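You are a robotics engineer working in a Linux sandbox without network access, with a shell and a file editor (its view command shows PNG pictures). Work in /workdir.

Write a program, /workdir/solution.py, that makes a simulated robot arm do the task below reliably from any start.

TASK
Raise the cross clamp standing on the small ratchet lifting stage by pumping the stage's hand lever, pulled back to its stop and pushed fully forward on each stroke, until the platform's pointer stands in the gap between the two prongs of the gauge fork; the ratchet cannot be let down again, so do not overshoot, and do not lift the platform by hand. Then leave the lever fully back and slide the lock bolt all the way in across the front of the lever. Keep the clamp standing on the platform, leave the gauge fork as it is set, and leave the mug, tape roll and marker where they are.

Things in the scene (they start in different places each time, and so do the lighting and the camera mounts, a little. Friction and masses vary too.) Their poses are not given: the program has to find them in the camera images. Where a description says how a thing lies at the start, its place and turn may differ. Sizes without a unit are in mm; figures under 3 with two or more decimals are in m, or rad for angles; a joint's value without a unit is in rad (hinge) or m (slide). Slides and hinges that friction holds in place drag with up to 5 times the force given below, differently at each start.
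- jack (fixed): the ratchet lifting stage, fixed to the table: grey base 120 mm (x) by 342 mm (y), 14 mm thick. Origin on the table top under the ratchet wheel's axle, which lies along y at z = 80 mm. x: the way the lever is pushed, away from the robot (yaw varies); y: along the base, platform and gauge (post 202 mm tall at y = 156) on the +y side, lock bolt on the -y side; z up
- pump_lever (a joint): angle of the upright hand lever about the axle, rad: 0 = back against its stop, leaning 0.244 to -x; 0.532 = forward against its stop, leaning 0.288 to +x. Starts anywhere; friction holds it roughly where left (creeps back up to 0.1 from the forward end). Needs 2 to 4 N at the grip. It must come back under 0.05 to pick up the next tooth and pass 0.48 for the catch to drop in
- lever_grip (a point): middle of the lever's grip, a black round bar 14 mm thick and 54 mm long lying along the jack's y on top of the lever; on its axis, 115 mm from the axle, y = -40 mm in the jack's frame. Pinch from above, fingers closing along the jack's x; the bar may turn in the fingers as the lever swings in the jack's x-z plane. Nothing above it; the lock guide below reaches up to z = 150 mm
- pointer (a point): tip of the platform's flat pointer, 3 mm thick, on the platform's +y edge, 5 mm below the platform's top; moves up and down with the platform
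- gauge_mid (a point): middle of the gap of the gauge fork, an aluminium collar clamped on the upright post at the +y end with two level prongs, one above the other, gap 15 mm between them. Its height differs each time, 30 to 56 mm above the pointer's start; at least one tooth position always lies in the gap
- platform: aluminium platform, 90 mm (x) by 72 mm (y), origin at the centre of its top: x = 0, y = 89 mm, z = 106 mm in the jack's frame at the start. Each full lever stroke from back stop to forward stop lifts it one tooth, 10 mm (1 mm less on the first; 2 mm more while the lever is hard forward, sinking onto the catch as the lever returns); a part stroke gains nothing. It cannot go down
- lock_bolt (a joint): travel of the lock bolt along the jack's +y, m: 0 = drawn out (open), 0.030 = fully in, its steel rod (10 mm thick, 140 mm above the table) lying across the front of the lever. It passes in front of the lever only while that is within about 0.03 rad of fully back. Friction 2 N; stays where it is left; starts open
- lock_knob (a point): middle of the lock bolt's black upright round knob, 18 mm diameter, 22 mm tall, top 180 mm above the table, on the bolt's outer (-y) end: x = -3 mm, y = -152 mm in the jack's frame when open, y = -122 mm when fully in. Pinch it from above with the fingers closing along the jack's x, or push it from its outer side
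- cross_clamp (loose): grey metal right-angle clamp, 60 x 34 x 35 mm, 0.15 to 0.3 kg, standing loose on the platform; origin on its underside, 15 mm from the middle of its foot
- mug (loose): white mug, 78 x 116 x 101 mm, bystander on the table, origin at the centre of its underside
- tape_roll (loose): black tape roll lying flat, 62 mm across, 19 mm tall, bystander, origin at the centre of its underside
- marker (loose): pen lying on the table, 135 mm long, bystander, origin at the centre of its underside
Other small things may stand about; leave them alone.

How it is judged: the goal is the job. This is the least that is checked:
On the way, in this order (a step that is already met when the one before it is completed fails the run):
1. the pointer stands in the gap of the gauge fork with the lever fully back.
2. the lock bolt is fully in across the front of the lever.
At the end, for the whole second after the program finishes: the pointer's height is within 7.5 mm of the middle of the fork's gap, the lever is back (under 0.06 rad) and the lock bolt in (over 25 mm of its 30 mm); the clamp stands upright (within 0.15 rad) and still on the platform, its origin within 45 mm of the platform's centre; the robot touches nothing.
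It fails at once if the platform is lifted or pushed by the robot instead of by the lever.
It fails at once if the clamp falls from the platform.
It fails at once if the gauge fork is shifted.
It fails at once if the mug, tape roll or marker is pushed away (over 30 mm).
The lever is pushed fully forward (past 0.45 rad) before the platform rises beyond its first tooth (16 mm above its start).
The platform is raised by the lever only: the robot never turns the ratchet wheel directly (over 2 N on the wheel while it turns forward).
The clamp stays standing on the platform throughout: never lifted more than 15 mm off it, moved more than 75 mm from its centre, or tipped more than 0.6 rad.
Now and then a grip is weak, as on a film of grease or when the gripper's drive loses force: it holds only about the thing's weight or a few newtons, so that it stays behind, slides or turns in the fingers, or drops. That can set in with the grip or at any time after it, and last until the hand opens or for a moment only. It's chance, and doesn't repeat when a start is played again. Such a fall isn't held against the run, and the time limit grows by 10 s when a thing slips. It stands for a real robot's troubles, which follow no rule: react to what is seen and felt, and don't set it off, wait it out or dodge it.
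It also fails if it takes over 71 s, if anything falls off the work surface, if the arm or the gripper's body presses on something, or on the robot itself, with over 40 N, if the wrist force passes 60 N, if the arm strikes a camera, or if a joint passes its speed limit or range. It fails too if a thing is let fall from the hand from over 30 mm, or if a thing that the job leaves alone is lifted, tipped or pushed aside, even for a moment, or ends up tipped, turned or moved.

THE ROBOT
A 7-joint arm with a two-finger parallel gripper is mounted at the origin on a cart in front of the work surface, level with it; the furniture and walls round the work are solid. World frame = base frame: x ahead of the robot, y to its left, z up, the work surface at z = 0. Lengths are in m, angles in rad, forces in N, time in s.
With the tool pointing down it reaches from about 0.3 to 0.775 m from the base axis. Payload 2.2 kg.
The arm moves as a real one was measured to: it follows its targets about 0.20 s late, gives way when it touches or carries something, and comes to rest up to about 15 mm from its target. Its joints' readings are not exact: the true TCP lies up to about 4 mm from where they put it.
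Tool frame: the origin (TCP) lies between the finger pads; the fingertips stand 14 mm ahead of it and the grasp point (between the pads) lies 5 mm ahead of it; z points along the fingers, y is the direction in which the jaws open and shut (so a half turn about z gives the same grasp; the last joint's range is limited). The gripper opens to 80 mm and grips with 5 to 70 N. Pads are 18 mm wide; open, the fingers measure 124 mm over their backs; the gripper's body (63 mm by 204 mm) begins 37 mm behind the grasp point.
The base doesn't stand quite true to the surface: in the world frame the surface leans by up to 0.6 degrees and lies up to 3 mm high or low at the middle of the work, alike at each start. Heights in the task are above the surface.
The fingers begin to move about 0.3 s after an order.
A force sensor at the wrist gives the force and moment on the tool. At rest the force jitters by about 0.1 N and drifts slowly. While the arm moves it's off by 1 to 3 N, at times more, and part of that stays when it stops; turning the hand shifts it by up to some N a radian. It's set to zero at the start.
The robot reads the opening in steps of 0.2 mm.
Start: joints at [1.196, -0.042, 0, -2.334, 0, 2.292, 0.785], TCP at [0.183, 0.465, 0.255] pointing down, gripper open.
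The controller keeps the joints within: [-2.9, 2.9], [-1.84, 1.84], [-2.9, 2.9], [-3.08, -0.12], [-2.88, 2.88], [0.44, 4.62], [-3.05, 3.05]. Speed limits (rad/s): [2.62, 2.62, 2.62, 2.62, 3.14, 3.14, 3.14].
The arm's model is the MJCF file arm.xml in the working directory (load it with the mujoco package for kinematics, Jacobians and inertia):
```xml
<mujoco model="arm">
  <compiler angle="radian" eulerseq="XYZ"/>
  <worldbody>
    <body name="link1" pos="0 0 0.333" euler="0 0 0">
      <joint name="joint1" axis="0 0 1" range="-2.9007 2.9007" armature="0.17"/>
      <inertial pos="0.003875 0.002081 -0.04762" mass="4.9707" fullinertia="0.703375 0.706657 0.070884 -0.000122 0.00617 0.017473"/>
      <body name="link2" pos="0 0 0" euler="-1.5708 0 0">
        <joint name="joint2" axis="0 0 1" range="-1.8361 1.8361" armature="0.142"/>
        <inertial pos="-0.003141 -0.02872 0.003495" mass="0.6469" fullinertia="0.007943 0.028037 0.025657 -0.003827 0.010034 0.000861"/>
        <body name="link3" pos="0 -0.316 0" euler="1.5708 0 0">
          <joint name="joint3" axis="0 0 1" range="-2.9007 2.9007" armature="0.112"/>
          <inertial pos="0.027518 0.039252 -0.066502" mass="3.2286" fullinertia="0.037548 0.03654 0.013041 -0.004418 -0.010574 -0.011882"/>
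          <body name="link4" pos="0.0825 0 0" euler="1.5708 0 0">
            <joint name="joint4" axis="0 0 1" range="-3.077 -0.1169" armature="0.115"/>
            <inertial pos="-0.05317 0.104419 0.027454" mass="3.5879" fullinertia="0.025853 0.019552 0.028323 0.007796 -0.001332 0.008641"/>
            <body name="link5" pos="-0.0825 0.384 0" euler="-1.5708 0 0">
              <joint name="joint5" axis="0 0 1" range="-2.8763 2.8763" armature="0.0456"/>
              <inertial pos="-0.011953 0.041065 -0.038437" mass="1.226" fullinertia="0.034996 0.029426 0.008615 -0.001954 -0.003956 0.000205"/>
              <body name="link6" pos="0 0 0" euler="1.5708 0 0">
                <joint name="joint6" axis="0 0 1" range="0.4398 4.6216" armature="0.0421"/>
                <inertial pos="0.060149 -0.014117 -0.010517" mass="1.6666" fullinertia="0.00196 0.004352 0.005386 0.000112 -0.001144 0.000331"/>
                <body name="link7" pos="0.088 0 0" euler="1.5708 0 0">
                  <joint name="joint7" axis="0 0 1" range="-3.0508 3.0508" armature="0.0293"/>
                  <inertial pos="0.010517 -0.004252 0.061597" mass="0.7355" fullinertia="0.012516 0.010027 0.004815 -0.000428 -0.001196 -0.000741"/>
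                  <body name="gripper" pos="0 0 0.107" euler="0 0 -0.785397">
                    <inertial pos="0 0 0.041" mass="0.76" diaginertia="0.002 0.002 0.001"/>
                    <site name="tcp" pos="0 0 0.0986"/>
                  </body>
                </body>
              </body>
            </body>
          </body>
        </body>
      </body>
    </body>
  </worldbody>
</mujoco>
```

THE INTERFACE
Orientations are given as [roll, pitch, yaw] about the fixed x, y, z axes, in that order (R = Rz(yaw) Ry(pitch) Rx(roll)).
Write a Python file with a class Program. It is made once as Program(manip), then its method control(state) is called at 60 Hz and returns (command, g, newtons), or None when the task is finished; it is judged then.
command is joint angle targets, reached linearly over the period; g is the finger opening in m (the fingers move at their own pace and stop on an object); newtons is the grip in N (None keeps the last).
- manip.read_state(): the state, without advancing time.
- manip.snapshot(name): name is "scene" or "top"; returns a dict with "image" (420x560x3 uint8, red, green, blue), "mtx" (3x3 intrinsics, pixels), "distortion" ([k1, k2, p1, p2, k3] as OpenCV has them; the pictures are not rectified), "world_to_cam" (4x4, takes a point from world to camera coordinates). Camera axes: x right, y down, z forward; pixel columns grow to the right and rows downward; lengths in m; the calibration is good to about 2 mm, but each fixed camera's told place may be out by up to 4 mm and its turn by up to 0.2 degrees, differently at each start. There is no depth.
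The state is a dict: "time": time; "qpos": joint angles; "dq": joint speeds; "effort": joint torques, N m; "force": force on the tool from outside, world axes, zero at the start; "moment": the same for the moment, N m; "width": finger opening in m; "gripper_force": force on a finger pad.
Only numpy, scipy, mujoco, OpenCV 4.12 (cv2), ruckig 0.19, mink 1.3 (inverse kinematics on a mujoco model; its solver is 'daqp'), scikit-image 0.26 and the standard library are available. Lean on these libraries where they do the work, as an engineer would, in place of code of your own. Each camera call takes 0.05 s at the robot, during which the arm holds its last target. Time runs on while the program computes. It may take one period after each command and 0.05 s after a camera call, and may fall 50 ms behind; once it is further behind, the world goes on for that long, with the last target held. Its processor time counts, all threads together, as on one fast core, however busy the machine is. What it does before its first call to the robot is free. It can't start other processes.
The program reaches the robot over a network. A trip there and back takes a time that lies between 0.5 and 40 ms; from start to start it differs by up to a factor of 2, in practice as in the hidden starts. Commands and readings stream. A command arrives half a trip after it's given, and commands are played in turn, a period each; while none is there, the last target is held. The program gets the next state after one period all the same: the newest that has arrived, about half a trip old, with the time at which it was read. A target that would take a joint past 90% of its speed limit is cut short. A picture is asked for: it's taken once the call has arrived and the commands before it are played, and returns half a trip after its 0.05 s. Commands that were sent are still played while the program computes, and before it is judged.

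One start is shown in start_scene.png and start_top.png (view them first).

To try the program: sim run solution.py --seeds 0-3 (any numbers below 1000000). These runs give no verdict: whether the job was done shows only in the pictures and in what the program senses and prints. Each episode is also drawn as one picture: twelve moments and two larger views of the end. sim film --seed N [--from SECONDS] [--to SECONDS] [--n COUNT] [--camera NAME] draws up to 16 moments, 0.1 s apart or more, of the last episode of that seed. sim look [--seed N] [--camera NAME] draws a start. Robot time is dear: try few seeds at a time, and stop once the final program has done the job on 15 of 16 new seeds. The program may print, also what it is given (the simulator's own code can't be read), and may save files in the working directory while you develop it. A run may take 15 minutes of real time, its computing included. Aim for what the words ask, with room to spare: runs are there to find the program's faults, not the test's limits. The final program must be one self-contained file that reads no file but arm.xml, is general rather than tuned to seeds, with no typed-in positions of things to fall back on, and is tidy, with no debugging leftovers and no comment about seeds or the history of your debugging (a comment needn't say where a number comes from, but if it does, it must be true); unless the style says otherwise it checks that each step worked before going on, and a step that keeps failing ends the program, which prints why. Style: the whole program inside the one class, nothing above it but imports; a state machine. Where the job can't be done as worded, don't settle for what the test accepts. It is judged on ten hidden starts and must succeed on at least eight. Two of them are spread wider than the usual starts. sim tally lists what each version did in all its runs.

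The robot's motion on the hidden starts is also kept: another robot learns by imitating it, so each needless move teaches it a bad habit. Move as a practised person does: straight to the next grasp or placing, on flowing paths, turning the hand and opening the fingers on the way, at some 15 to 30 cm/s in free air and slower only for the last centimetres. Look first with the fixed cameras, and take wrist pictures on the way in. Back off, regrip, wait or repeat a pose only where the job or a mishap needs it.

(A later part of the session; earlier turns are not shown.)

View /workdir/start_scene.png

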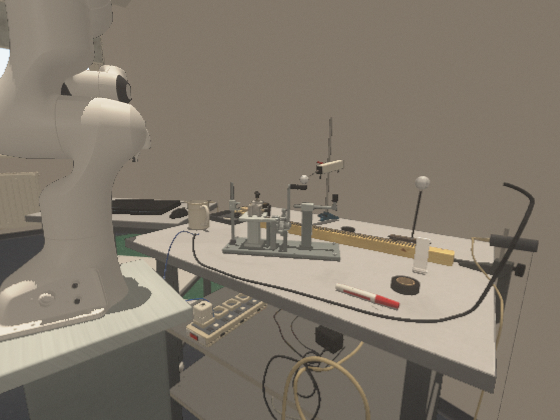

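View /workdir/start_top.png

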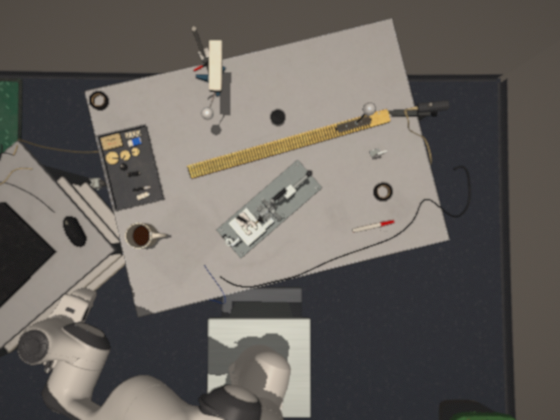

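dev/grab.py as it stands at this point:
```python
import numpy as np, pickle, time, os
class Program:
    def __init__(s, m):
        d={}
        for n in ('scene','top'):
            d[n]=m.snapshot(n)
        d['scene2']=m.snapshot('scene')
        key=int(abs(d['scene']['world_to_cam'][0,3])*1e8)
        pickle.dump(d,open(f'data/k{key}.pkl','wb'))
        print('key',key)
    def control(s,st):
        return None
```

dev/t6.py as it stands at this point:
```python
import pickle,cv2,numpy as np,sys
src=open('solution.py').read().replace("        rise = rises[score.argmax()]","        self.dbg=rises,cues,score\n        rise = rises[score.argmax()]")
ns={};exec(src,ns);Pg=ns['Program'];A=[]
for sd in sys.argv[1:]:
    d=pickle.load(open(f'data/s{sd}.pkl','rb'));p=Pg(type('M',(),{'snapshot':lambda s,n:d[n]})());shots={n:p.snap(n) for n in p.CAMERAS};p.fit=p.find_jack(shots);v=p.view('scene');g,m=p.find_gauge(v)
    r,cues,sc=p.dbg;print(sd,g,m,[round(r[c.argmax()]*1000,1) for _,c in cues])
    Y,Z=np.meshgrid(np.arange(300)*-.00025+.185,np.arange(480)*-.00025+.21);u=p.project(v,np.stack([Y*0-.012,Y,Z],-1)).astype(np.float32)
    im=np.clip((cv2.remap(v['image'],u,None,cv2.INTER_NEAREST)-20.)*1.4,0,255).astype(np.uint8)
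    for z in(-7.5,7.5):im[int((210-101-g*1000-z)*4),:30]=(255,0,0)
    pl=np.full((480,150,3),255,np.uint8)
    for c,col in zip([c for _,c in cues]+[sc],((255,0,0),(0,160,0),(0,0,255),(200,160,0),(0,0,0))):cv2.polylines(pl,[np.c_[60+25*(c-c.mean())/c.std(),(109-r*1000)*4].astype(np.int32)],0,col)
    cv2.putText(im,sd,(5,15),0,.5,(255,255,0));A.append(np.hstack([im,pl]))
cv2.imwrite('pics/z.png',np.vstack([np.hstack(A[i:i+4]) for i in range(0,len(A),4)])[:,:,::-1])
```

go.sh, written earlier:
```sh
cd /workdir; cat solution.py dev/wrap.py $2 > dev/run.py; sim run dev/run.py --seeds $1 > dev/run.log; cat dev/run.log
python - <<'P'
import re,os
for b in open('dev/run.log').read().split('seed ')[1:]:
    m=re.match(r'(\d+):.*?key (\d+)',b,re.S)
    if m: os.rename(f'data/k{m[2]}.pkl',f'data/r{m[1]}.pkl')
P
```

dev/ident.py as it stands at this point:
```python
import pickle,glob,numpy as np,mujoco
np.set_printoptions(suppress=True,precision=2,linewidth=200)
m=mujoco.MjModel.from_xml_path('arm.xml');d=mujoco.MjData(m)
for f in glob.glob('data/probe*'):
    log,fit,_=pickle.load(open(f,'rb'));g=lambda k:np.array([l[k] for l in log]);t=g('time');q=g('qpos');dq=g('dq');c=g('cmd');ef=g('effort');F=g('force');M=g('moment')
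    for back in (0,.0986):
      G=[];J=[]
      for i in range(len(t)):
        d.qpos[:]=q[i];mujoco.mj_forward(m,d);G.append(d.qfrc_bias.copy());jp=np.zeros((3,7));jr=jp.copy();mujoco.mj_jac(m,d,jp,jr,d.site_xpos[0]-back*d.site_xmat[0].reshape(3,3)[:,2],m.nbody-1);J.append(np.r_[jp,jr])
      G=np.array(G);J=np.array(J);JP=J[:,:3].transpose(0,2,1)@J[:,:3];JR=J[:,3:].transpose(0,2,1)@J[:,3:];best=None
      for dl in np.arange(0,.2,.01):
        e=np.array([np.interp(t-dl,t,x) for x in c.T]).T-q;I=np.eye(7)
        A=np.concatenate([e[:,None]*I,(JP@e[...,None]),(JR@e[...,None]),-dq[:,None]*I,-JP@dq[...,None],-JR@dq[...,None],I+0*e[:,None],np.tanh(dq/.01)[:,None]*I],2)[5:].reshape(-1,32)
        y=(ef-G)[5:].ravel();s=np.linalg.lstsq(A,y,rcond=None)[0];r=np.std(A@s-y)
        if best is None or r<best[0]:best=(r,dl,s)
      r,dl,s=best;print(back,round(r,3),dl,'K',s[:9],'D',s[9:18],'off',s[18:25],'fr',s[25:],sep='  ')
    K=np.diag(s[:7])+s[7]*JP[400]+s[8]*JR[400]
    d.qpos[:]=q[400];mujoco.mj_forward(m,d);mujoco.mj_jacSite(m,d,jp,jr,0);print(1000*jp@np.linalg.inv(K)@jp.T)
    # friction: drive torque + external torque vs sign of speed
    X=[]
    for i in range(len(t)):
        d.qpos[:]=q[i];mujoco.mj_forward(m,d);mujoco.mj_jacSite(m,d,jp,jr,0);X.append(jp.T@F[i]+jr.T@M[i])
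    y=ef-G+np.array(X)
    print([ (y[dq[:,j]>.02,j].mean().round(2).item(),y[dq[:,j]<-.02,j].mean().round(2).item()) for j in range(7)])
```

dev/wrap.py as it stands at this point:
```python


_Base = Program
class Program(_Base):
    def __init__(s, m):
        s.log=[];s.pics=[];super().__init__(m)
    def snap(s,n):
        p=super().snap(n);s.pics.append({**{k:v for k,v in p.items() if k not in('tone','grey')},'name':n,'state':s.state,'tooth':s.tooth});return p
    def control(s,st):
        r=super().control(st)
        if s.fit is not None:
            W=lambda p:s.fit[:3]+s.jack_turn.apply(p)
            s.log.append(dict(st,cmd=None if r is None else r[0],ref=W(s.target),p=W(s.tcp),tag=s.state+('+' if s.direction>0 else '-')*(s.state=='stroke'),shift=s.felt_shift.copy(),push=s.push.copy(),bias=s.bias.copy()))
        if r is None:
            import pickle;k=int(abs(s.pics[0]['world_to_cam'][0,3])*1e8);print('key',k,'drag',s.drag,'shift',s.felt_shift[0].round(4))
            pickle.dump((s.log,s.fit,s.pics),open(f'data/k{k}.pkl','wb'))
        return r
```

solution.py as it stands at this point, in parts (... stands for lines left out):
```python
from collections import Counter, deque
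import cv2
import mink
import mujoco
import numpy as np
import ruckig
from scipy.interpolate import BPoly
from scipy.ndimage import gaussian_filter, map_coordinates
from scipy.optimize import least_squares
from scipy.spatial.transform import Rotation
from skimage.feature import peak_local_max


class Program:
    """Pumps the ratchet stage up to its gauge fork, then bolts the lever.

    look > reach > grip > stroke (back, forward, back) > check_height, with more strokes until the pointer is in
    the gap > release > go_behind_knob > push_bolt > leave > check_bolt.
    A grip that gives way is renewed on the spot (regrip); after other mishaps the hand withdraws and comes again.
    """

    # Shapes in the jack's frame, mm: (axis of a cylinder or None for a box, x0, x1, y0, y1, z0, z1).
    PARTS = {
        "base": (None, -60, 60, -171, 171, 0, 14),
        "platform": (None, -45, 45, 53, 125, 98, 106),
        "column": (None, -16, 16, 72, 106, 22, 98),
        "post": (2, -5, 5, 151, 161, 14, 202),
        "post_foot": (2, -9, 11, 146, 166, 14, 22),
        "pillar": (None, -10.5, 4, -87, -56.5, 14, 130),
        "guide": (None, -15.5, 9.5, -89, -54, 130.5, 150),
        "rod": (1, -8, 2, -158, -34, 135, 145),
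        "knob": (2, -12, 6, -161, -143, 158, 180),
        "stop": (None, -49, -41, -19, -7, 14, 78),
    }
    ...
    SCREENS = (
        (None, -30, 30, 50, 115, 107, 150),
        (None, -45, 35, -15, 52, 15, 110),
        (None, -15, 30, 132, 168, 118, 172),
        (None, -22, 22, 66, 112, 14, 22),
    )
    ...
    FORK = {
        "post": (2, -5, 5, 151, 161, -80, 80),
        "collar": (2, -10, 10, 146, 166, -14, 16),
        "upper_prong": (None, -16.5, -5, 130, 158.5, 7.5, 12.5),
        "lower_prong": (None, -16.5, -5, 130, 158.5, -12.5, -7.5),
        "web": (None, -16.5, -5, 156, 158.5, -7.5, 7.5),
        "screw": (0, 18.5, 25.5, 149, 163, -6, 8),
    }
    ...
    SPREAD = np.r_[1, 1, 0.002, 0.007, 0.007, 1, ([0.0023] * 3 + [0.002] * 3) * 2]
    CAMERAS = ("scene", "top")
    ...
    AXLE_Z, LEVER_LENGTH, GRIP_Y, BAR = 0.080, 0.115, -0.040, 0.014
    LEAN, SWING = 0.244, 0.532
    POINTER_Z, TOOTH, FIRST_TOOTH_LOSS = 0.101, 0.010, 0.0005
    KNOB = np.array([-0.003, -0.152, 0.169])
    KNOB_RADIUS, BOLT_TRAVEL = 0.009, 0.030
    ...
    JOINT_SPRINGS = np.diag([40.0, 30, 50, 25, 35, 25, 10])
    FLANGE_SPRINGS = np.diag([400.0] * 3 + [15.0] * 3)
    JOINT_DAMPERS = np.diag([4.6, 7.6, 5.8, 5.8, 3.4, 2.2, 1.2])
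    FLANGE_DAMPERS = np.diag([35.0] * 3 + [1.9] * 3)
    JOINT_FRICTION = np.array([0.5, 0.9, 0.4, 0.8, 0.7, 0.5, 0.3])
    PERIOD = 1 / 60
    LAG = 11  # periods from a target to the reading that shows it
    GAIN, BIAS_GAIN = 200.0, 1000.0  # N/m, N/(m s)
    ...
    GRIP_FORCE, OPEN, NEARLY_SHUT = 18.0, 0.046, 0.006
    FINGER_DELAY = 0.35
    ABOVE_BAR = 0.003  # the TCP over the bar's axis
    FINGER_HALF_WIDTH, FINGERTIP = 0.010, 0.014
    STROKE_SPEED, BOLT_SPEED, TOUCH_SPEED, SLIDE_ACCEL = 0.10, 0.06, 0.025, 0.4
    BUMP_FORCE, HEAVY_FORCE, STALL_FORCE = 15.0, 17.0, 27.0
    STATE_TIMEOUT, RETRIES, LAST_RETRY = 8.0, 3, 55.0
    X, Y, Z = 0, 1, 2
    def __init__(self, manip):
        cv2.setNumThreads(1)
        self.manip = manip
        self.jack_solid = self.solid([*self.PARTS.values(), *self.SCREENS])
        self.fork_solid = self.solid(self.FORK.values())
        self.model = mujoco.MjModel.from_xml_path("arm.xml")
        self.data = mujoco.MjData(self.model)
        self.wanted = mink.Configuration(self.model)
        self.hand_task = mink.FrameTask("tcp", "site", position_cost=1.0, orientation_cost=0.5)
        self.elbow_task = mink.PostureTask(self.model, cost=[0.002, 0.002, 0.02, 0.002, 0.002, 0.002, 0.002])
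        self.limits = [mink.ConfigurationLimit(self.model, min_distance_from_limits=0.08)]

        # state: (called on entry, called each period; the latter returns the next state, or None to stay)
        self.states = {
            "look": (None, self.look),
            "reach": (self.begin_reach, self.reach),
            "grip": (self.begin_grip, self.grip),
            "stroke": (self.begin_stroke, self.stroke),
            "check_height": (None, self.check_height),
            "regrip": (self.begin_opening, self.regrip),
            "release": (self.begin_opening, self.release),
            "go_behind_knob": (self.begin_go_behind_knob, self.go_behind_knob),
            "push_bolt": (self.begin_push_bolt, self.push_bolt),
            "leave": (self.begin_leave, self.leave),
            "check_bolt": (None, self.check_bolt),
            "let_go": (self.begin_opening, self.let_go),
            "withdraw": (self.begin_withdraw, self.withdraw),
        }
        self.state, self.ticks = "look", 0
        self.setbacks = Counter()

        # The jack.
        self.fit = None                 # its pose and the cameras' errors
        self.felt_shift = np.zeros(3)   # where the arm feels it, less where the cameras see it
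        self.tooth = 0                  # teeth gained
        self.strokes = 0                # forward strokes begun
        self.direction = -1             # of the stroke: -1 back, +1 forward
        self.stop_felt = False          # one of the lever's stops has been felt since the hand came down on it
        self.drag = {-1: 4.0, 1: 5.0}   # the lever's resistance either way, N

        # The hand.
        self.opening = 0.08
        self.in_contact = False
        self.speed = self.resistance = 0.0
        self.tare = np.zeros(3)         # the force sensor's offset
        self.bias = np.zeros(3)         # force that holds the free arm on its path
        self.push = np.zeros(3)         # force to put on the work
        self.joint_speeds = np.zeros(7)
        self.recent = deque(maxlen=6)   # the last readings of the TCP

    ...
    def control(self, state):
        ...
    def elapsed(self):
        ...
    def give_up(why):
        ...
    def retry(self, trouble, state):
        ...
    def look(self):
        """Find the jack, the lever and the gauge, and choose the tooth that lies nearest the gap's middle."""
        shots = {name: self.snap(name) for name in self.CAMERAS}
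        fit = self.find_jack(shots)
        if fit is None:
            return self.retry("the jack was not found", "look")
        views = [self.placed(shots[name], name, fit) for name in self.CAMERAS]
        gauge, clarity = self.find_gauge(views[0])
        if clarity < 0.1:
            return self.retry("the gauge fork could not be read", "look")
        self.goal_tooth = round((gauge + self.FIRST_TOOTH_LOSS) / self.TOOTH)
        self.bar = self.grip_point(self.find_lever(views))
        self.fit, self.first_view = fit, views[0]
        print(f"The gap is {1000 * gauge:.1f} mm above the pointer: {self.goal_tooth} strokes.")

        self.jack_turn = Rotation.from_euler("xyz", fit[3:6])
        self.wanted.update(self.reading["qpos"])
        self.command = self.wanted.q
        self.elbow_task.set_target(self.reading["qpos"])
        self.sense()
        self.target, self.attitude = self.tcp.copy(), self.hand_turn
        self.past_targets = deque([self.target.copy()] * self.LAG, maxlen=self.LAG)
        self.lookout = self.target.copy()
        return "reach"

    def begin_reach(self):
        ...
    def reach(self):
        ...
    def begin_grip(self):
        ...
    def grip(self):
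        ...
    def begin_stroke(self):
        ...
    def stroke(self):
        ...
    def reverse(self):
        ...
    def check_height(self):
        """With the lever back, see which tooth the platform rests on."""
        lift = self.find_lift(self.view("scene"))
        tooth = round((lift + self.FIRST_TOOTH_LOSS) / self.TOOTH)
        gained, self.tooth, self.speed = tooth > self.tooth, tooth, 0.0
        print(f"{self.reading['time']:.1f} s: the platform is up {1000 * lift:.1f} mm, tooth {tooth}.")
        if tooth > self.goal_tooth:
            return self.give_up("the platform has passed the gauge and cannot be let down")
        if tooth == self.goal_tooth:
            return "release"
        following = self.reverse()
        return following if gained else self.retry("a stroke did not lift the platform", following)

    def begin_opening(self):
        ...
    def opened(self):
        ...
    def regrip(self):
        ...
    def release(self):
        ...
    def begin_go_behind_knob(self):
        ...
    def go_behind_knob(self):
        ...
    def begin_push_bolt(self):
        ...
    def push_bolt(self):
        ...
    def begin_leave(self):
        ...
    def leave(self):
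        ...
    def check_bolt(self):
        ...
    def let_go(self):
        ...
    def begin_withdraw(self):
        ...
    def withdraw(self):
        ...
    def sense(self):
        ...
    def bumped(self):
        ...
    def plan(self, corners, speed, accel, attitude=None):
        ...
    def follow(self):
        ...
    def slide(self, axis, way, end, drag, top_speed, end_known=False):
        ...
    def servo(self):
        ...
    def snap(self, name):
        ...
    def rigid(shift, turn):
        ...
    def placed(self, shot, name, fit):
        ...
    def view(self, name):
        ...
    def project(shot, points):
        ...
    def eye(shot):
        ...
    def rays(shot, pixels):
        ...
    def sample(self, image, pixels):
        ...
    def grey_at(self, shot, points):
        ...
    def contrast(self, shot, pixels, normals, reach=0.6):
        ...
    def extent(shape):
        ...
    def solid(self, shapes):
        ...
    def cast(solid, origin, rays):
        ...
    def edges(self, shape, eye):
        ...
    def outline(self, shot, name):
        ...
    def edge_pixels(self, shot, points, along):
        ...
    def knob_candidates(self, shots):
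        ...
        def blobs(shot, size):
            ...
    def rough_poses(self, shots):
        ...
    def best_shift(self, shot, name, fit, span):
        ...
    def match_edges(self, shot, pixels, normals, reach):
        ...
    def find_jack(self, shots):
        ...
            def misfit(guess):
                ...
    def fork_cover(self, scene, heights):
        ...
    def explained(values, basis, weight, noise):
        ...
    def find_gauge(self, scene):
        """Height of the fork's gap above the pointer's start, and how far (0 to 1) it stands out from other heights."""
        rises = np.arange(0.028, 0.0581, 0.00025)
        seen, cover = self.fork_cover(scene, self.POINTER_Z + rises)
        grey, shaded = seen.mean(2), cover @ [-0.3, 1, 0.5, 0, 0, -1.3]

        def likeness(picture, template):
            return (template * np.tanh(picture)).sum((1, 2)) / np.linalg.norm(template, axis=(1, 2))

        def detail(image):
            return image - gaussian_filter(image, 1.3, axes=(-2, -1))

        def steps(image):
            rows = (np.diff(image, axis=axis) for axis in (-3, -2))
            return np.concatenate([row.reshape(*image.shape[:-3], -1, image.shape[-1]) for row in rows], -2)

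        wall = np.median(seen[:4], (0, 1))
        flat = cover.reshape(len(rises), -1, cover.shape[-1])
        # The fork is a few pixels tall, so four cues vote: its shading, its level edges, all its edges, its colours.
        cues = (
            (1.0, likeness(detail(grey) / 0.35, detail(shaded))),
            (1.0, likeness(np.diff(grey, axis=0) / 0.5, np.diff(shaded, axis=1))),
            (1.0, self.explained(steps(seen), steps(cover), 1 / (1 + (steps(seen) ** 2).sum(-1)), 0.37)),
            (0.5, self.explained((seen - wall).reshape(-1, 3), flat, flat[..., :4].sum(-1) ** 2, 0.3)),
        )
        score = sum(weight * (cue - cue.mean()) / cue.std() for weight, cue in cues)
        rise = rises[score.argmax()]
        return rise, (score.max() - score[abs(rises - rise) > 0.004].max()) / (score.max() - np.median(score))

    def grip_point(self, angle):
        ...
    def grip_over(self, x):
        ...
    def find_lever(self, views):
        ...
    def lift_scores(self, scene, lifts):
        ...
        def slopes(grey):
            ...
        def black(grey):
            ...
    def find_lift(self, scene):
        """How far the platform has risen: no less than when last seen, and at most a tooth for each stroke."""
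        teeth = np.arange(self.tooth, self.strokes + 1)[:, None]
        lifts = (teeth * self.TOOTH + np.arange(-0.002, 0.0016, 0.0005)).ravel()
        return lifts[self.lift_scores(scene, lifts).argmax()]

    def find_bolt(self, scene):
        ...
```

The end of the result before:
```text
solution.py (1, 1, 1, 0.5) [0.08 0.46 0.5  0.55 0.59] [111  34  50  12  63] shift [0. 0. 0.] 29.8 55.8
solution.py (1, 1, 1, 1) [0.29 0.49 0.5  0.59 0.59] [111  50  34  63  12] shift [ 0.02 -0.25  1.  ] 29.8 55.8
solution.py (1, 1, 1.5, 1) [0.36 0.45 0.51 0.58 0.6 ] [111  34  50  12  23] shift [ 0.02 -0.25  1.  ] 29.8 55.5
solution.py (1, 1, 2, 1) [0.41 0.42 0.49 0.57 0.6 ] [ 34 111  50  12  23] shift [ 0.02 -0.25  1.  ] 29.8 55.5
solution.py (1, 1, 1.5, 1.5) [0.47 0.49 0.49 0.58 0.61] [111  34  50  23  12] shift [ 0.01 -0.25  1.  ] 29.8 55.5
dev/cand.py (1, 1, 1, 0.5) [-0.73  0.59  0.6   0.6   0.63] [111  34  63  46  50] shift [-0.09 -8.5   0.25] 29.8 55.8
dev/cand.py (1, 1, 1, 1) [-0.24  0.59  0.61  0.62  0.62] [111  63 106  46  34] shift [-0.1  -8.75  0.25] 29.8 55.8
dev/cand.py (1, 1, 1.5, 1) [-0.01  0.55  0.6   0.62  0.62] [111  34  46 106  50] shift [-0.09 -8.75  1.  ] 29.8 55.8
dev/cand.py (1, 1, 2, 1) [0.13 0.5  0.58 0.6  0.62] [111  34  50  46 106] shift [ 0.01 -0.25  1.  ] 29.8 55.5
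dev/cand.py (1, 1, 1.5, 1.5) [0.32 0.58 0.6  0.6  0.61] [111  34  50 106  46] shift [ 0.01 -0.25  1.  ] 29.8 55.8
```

```bash
cd /workdir; export OMP_NUM_THREADS=1 OPENBLAS_NUM_THREADS=1
python - <<'E'
s=open('solution.py').read()
def rep(a,b):
    global s
    assert s.count(a)==1,a
    s=s.replace(a,b)
rep("(1.0, self.explained(steps","(1.5, self.explained(steps");rep("(0.5, self.explained((seen","(1.5, self.explained((seen")
rep("all its edges, its colours.\n","all its edges, its colours.\n        # The last two assume nothing about the light, and count for more.\n")
rep('''print(f"The gap is {1000 * gauge:.1f} mm above the pointer: {self.goal_tooth} strokes.")''','''print(f"The gap is {1000 * gauge:.1f} mm above the pointer (clarity {clarity:.2f}): {self.goal_tooth} strokes.")''')
open('solution.py','w').write(s)
E
awk 'length>120' solution.py; sim run solution.py --seeds 200-215 > dev/final.log; grep -vE 'printed|drawn' dev/final.log | python -c "
import sys,re
for b in sys.stdin.read().split('seed ')[1:]:
    L=b.strip().split('\n');print(L[0][:22],re.search(r'\{.*',L[1])[0],re.findall(r'up ([\d.]+) mm',b)[-1:],[l.strip() for l in L[2:] if 'platform is up' not in l])"; sim tally | tail -1
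```

```text
200: ran (28.6 s, 0.29 {'wrist_N': 16.08, 'joint_speed': 0.39} ['58.5'] ['The gap is 54.8 mm above the pointer (clarity 0.88): 6 strokes.', 'Done: tooth 6, lever back, bolt in 30 mm.']
201: ran (20.02 s, 0.2 {'wrist_N': 14.83, 'joint_speed': 0.48} ['30.0'] ['The gap is 30.8 mm above the pointer (clarity 0.79): 3 strokes.', 'Done: tooth 3, lever back, bolt in 28 mm.']
202: ran (23.12 s, 0.2 {'wrist_N': 12.53, 'joint_speed': 0.45} ['39.0'] ['The gap is 35.5 mm above the pointer (clarity 0.87): 4 strokes.', 'Done: tooth 4, lever back, bolt in 28 mm.']
203: ran (28.57 s, 0.3 {'wrist_N': 14.01, 'joint_speed': 0.51} ['59.0'] ['The gap is 55.3 mm above the pointer (clarity 0.81): 6 strokes.', '8.4 s: a stroke did not lift the platform; trying again.', 'Done: tooth 6, lever back, bolt in 29 mm.']
204: ran (23.62 s, 0.2 {'wrist_N': 12.95, 'joint_speed': 0.39} ['39.5'] ['The gap is 44.3 mm above the pointer (clarity 0.74): 4 strokes.', 'Done: tooth 4, lever back, bolt in 30 mm.']
205: ran (23.16 s, 0.2 {'wrist_N': 15.38, 'joint_speed': 0.43} ['39.5'] ['The gap is 42.8 mm above the pointer (clarity 0.82): 4 strokes.', 'Done: tooth 4, lever back, bolt in 28 mm.']
206: ran (25.87 s, 0.3 {'wrist_N': 15.95, 'joint_speed': 0.48} ['51.0'] ['The gap is 49.8 mm above the pointer (clarity 0.79): 5 strokes.', 'Done: tooth 5, lever back, bolt in 28 mm.']
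207: ran (23.27 s, 0.3 {'wrist_N': 15.35, 'joint_speed': 0.41} ['38.5'] ['The gap is 34.8 mm above the pointer (clarity 0.55): 4 strokes.', 'Done: tooth 4, lever back, bolt in 30 mm.']
208: ran (28.62 s, 0.2 {'wrist_N': 15.87, 'joint_speed': 0.46} ['59.0'] ['The gap is 54.8 mm above the pointer (clarity 0.90): 6 strokes.', 'Done: tooth 6, lever back, bolt in 28 mm.']
209: ran (22.6 s, 0.3  {'wrist_N': 12.6, 'joint_speed': 0.51} ['39.5'] ['The gap is 42.3 mm above the pointer (clarity 0.73): 4 strokes.', 'Done: tooth 4, lever back, bolt in 31 mm.']
210: ran (25.83 s, 0.2 {'wrist_N': 16.45, 'joint_speed': 0.49} ['49.0'] ['The gap is 52.0 mm above the pointer (clarity 0.58): 5 strokes.', 'Done: tooth 5, lever back, bolt in 31 mm.']
211: ran (23.02 s, 0.2 {'wrist_N': 15.72, 'joint_speed': 0.47} ['39.5'] ['The gap is 35.5 mm above the pointer (clarity 0.82): 4 strokes.', 'Done: tooth 4, lever back, bolt in 28 mm.']
212: ran (23.27 s, 0.2 {'wrist_N': 14.25, 'joint_speed': 0.47} ['39.5'] ['The gap is 38.3 mm above the pointer (clarity 0.52): 4 strokes.', 'Done: tooth 4, lever back, bolt in 30 mm.']
213: ran (25.59 s, 0.3 {'wrist_N': 16.82, 'joint_speed': 0.55} ['48.5'] ['The gap is 52.3 mm above the pointer (clarity 0.82): 5 strokes.', 'Done: tooth 5, lever back, bolt in 30 mm.']
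214: ran (22.92 s, 0.2 {'wrist_N': 13.93, 'joint_speed': 0.4} ['39.5'] ['The gap is 36.3 mm above the pointer (clarity 0.76): 4 strokes.', 'Done: tooth 4, lever back, bolt in 28 mm.']
215: ran (26.39 s, 0.3 {'wrist_N': 14.69, 'joint_speed': 0.45} ['50.0'] ['The gap is 47.8 mm above the pointer (clarity 0.84): 5 strokes.', 'Done: tooth 5, lever back, bolt in 31 mm.', '16 run']
version 10, solution.py as it stands: 16 runs, on seeds 200-215; peak wrist force 17 N, highest fall 0 mm, largest shift of a thing to be left alone 0 mm
```

```bash
cd /workdir; export OMP_NUM_THREADS=1 OPENBLAS_NUM_THREADS=1; grep -A12 'seed 203:' dev/final.log; bash dev/go.sh 203 | grep -E 'platform|stroke'
python - <<'E'
import pickle,cv2,numpy as np,sys
sys.path.insert(0,'.');from solution import Program as Pg
np.set_printoptions(suppress=True,precision=2,linewidth=200)
log,fit,pics=pickle.load(open(f'data/r203.pkl','rb'));cur=[None];p=Pg(type('M',(),{'snapshot':lambda s,n:cur[0]})());p.fit=fit;row=[]
for x in [x for x in pics if x['name']=='scene']:
    cur[0]=x;v=p.view('scene')
    if not row:p.first_view=v
    print(p.lift_scores(v,np.r_[0,np.arange(1,8)*.01-.0005]))
    Y,Z=np.meshgrid(np.arange(.18,.0,-.0004),np.arange(.27,.07,-.0004));u=p.project(v,np.stack([Y*0,Y,Z],-1)).astype(np.float32)
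    im=cv2.remap(v['image'],u,None,cv2.INTER_CUBIC);row.append(np.clip((im-20.)*1.4,0,255).astype(np.uint8))
cv2.imwrite('pics/z.png',np.vstack([np.hstack(row[:4]),np.hstack(row[4:8])])[:,:,::-1])
E
```

View /workdir/pics/z.png

```text
seed 203: ran (28.57 s, 0.31 s of it while the program computed)
  peaks (forces smoothed over 0.04 s; joint_speed as a share of its limit): {'wrist_N': 14.01, 'joint_speed': 0.51}
  printed:
    The gap is 55.3 mm above the pointer (clarity 0.81): 6 strokes.
    8.4 s: the platform is up 0.0 mm, tooth 0.
    8.4 s: a stroke did not lift the platform; trying again.
    11.2 s: the platform is up 19.5 mm, tooth 2.
    14.1 s: the platform is up 29.5 mm, tooth 3.
    16.8 s: the platform is up 38.5 mm, tooth 4.
    19.5 s: the platform is up 49.0 mm, tooth 5.
    22.2 s: the platform is up 59.0 mm, tooth 6.
    Done: tooth 6, lever back, bolt in 29 mm.
seed 204: ran (23.62 s, 0.28 s of it while the program computed)
    The gap is 55.3 mm above the pointer (clarity 0.81): 6 strokes.
    8.4 s: the platform is up 0.5 mm, tooth 0.
    8.4 s: a stroke did not lift the platform; trying again.
    11.2 s: the platform is up 19.5 mm, tooth 2.
    14.1 s: the platform is up 29.5 mm, tooth 3.
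    16.8 s: the platform is up 38.5 mm, tooth 4.
    19.5 s: the platform is up 49.0 mm, tooth 5.
    22.3 s: the platform is up 59.0 mm, tooth 6.
[ 1.   -0.15  0.    0.01 -0.01 -0.06  0.02 -0.02]
[ 0.35  0.32 -0.09  0.05 -0.06 -0.02  0.01 -0.  ]
[ 0.17 -0.05  0.37 -0.02 -0.01 -0.04  0.05 -0.01]
[ 0.13 -0.12  0.02  0.44 -0.12 -0.03  0.    0.03]
[ 0.15 -0.01 -0.01 -0.02  0.34 -0.13  0.04  0.03]
[ 0.13  0.04  0.05 -0.12  0.01  0.37 -0.1   0.01]
[ 0.2   0.02  0.01  0.02 -0.08 -0.03  0.41 -0.11]
[ 0.2   0.03  0.02  0.01 -0.08 -0.01  0.4  -0.12]
```

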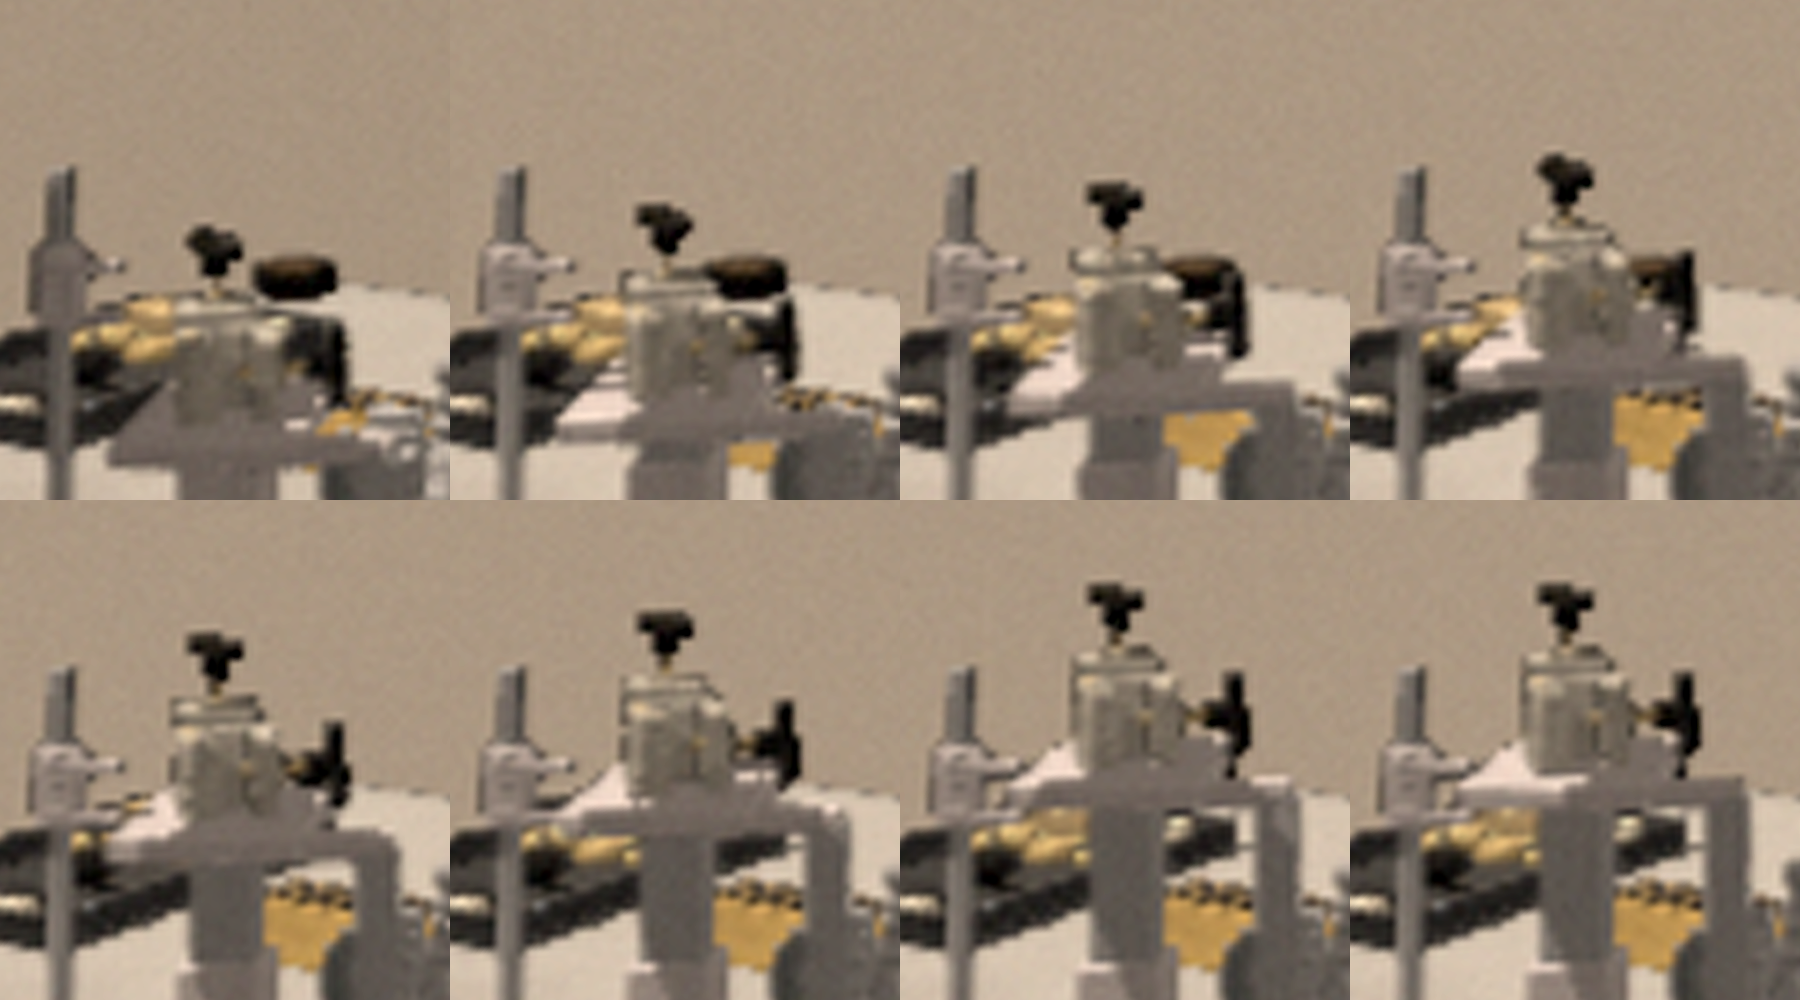

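```bash
cd /workdir; export OMP_NUM_THREADS=1 OPENBLAS_NUM_THREADS=1
python - <<'E'
s=open('solution.py').read()
a='''        return lifts[self.lift_scores(scene, lifts).argmax()]
'''
assert s.count(a)==1
s=s.replace(a,'''        # At no lift the unmoving background matches too, so that score counts for half.
        trust = np.where(lifts < self.TOOTH / 2, 0.5, 1.0)
        return lifts[(trust * self.lift_scores(scene, lifts)).argmax()]
''');open('solution.py','w').write(s)
import pickle,glob,sys
sys.path.insert(0,'.');from solution import Program as Pg
n=bad=0
for f in glob.glob('data/r*.pkl'):
    log,fit,pics=pickle.load(open(f,'rb'));cur=[pics[0]];p=Pg(type('M',(),{'snapshot':lambda s,n:cur[0]})());p.fit=fit;p.first_view=p.view('scene')
    for x,nx in zip(pics,pics[1:]):
        if x['state']!='check_height':continue
        cur[0]=x;p.tooth=x['tooth'];p.strokes=nx['tooth']+1;k=round(p.find_lift(p.view('scene'))*100);n+=1
        if k!=nx['tooth']:print(f,'was',nx['tooth'],'now',k)
for f in glob.glob('data/probe*'):   # hand on the lever, platform not yet raised
    log,fit,pics=pickle.load(open(f,'rb'));cur=[pics[0]];p=Pg(type('M',(),{'snapshot':lambda s,n:cur[0]})());p.fit=fit;p.first_view=p.view('scene');cur[0]=pics[1];p.strokes=1;print('unraised',p.find_lift(p.view('scene')))
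print(n,'checks')
E
sim run solution.py --seeds 203 | grep -vE 'printed|drawn';  sim run solution.py --seeds 300-302 | grep -vE 'printed|drawn|platform is up'
sim run dev/grab.py --seeds 200-215 > dev/grab.log; python - <<'E'
import re,os
for s,k in re.findall(r'seed (\d+):.*?key (\d+)',open('dev/grab.log').read(),re.S): os.rename(f'data/k{k}.pkl',f'data/s{s}.pkl')
E
python dev/t6.py $(seq 200 215) >/dev/null; sim tally | tail -3; awk 'length>120' solution.py
```

View /workdir/pics/z.png

```text
data/r203.pkl was 0 now 1
unraised 0.0
unraised 0.0
86 checks
seed 203: ran (28.57 s, 0.34 s of it while the program computed)
  peaks (forces smoothed over 0.04 s; joint_speed as a share of its limit): {'wrist_N': 14.08, 'joint_speed': 0.51}
    The gap is 55.3 mm above the pointer (clarity 0.81): 6 strokes.
    8.5 s: the platform is up 9.0 mm, tooth 1.
    11.3 s: the platform is up 19.5 mm, tooth 2.
    14.1 s: the platform is up 29.5 mm, tooth 3.
    16.8 s: the platform is up 38.5 mm, tooth 4.
    19.5 s: the platform is up 49.0 mm, tooth 5.
    22.3 s: the platform is up 59.0 mm, tooth 6.
    Done: tooth 6, lever back, bolt in 29 mm.
1 run
seed 300: ran (25.27 s, 0.3 s of it while the program computed)
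  peaks (forces smoothed over 0.04 s; joint_speed as a share of its limit): {'wrist_N': 14.0, 'joint_speed': 0.45}
    The gap is 49.5 mm above the pointer (clarity 0.72): 5 strokes.
    Done: tooth 5, lever back, bolt in 28 mm.
seed 301: ran (26.02 s, 0.28 s of it while the program computed)
  peaks (forces smoothed over 0.04 s; joint_speed as a share of its limit): {'wrist_N': 14.92, 'joint_speed': 0.47}
    The gap is 46.5 mm above the pointer (clarity 0.87): 5 strokes.
    Done: tooth 5, lever back, bolt in 30 mm.
seed 302: ran (23.4 s, 0.3 s of it while the program computed)
  peaks (forces smoothed over 0.04 s; joint_speed as a share of its limit): {'wrist_N': 16.61, 'joint_speed': 0.44}
    The gap is 38.0 mm above the pointer (clarity 0.80): 4 strokes.
    Done: tooth 4, lever back, bolt in 30 mm.
3 run
version 10, solution.py: 16 runs, on seeds 200-215; peak wrist force 17 N, highest fall 0 mm, largest shift of a thing to be left alone 0 mm
version 11, dev/run.py: 1 runs, on seeds 203; peak wrist force 14 N, highest fall 0 mm, largest shift of a thing to be left alone 0 mm
version 12, solution.py as it stands: 4 runs, on seeds 203,300-302; peak wrist force 17 N, highest fall 0 mm, largest shift of a thing to be left alone 0 mm
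```

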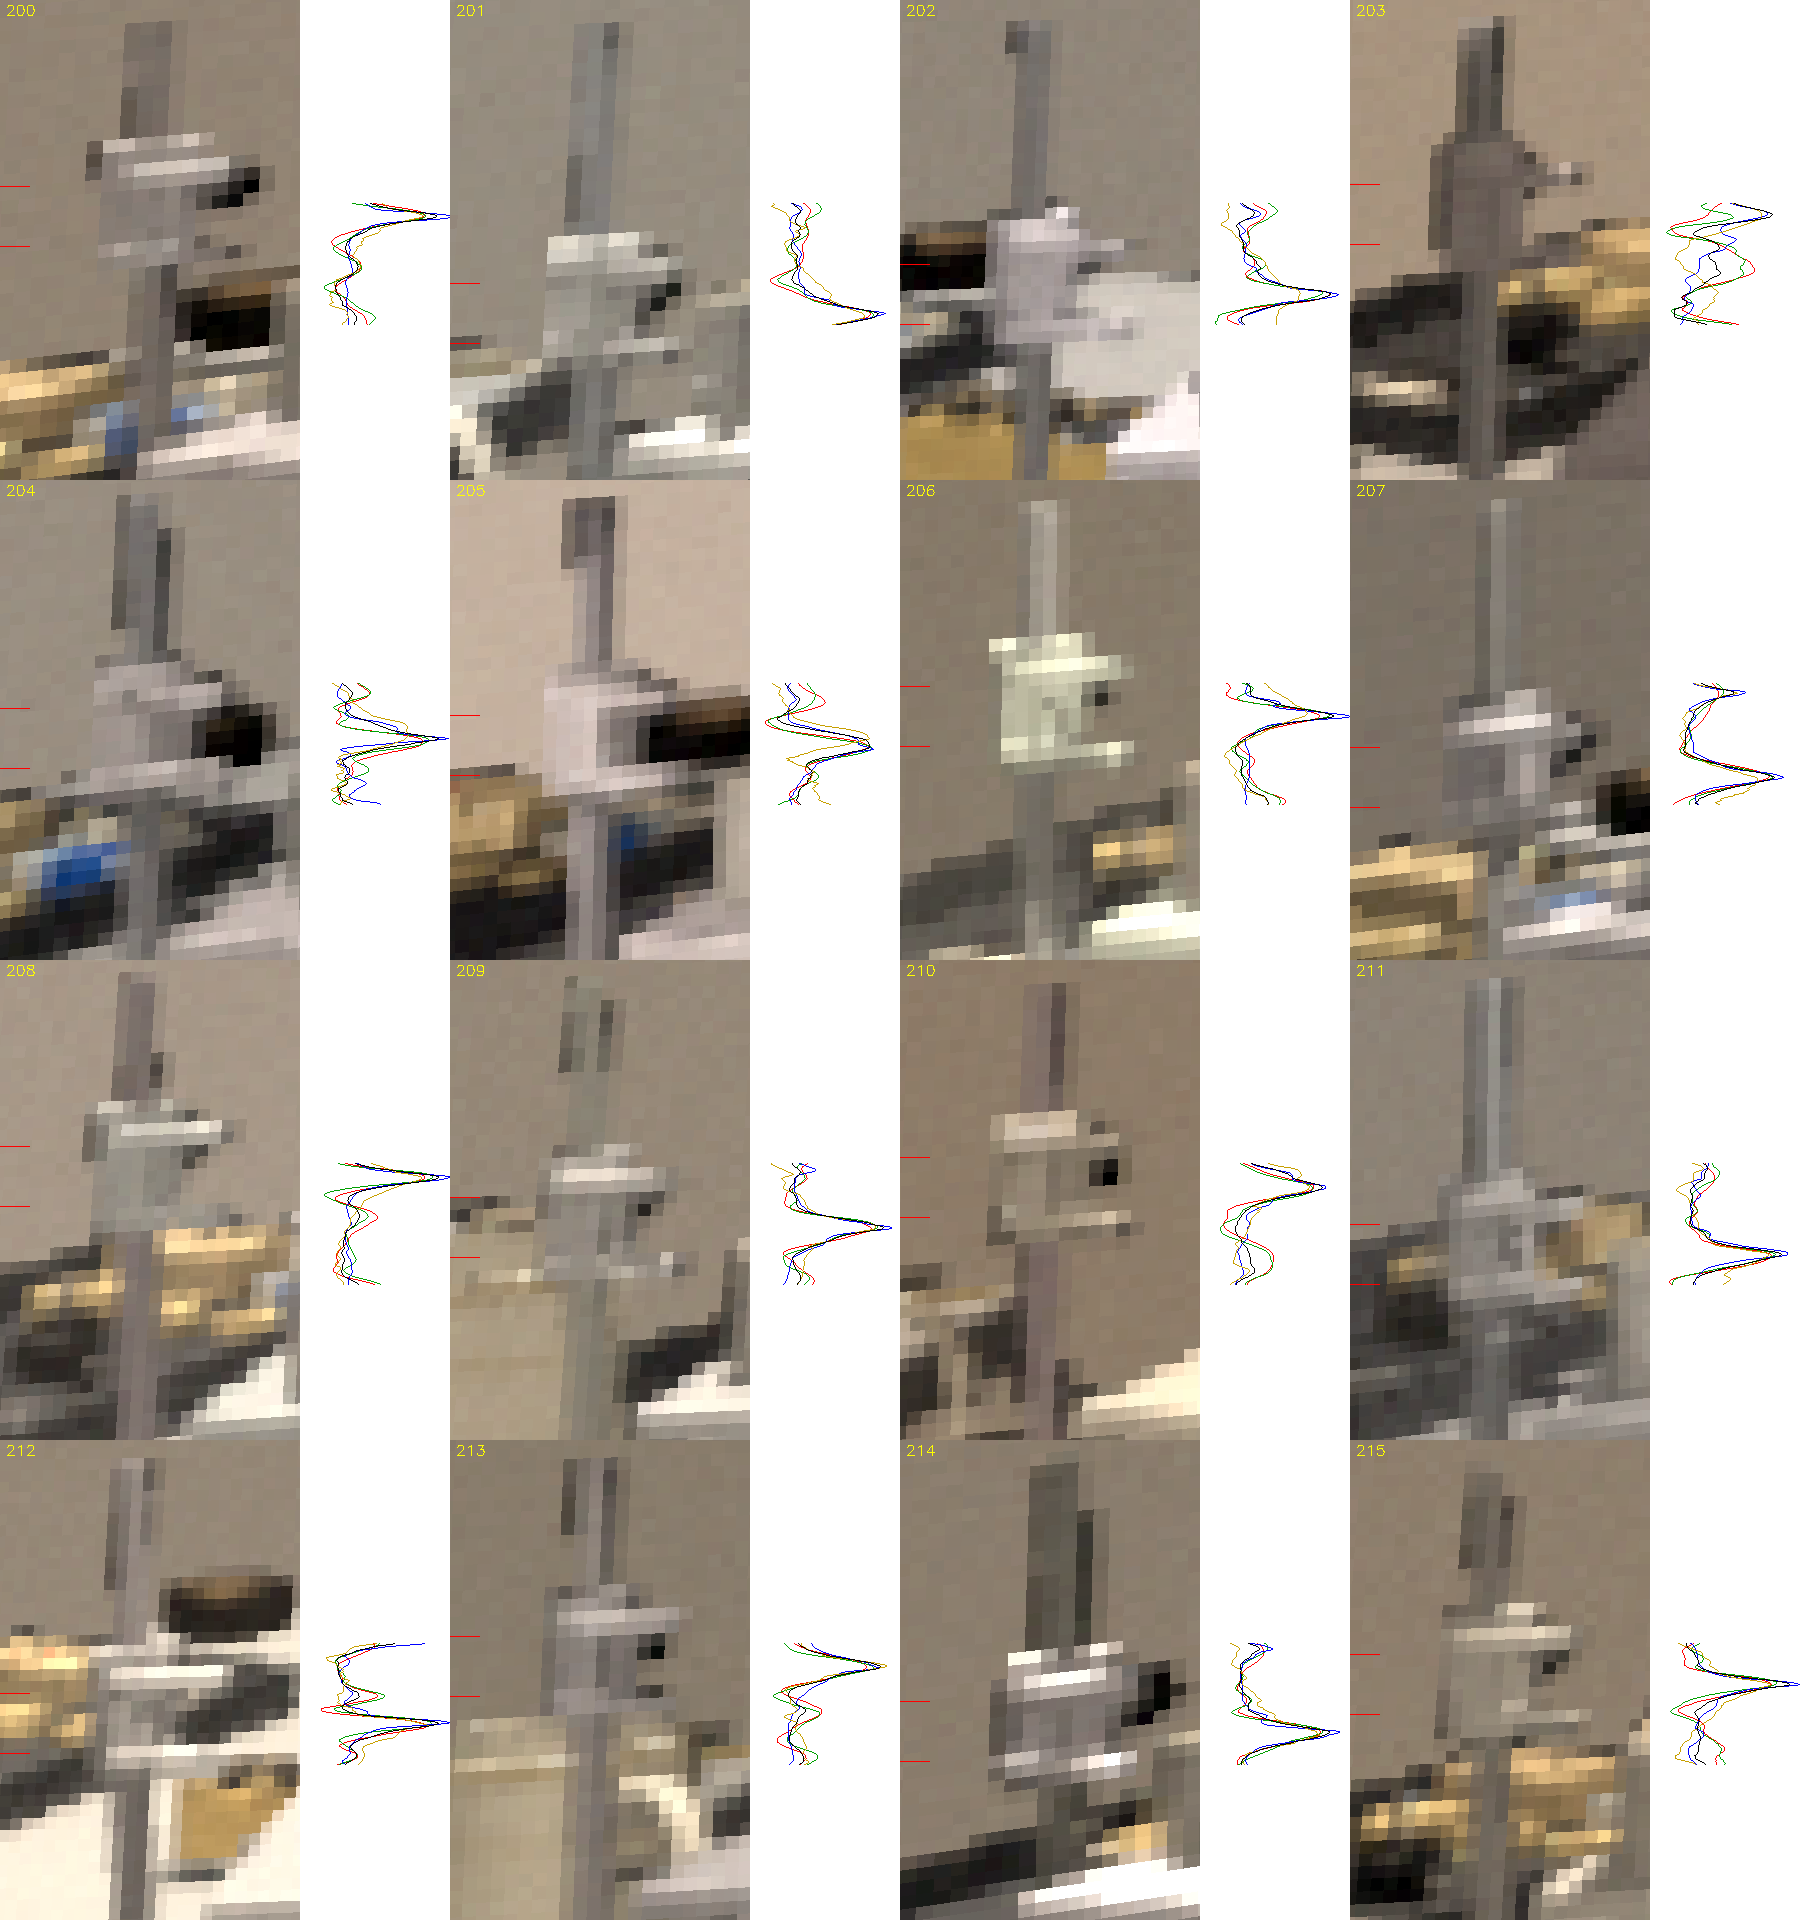

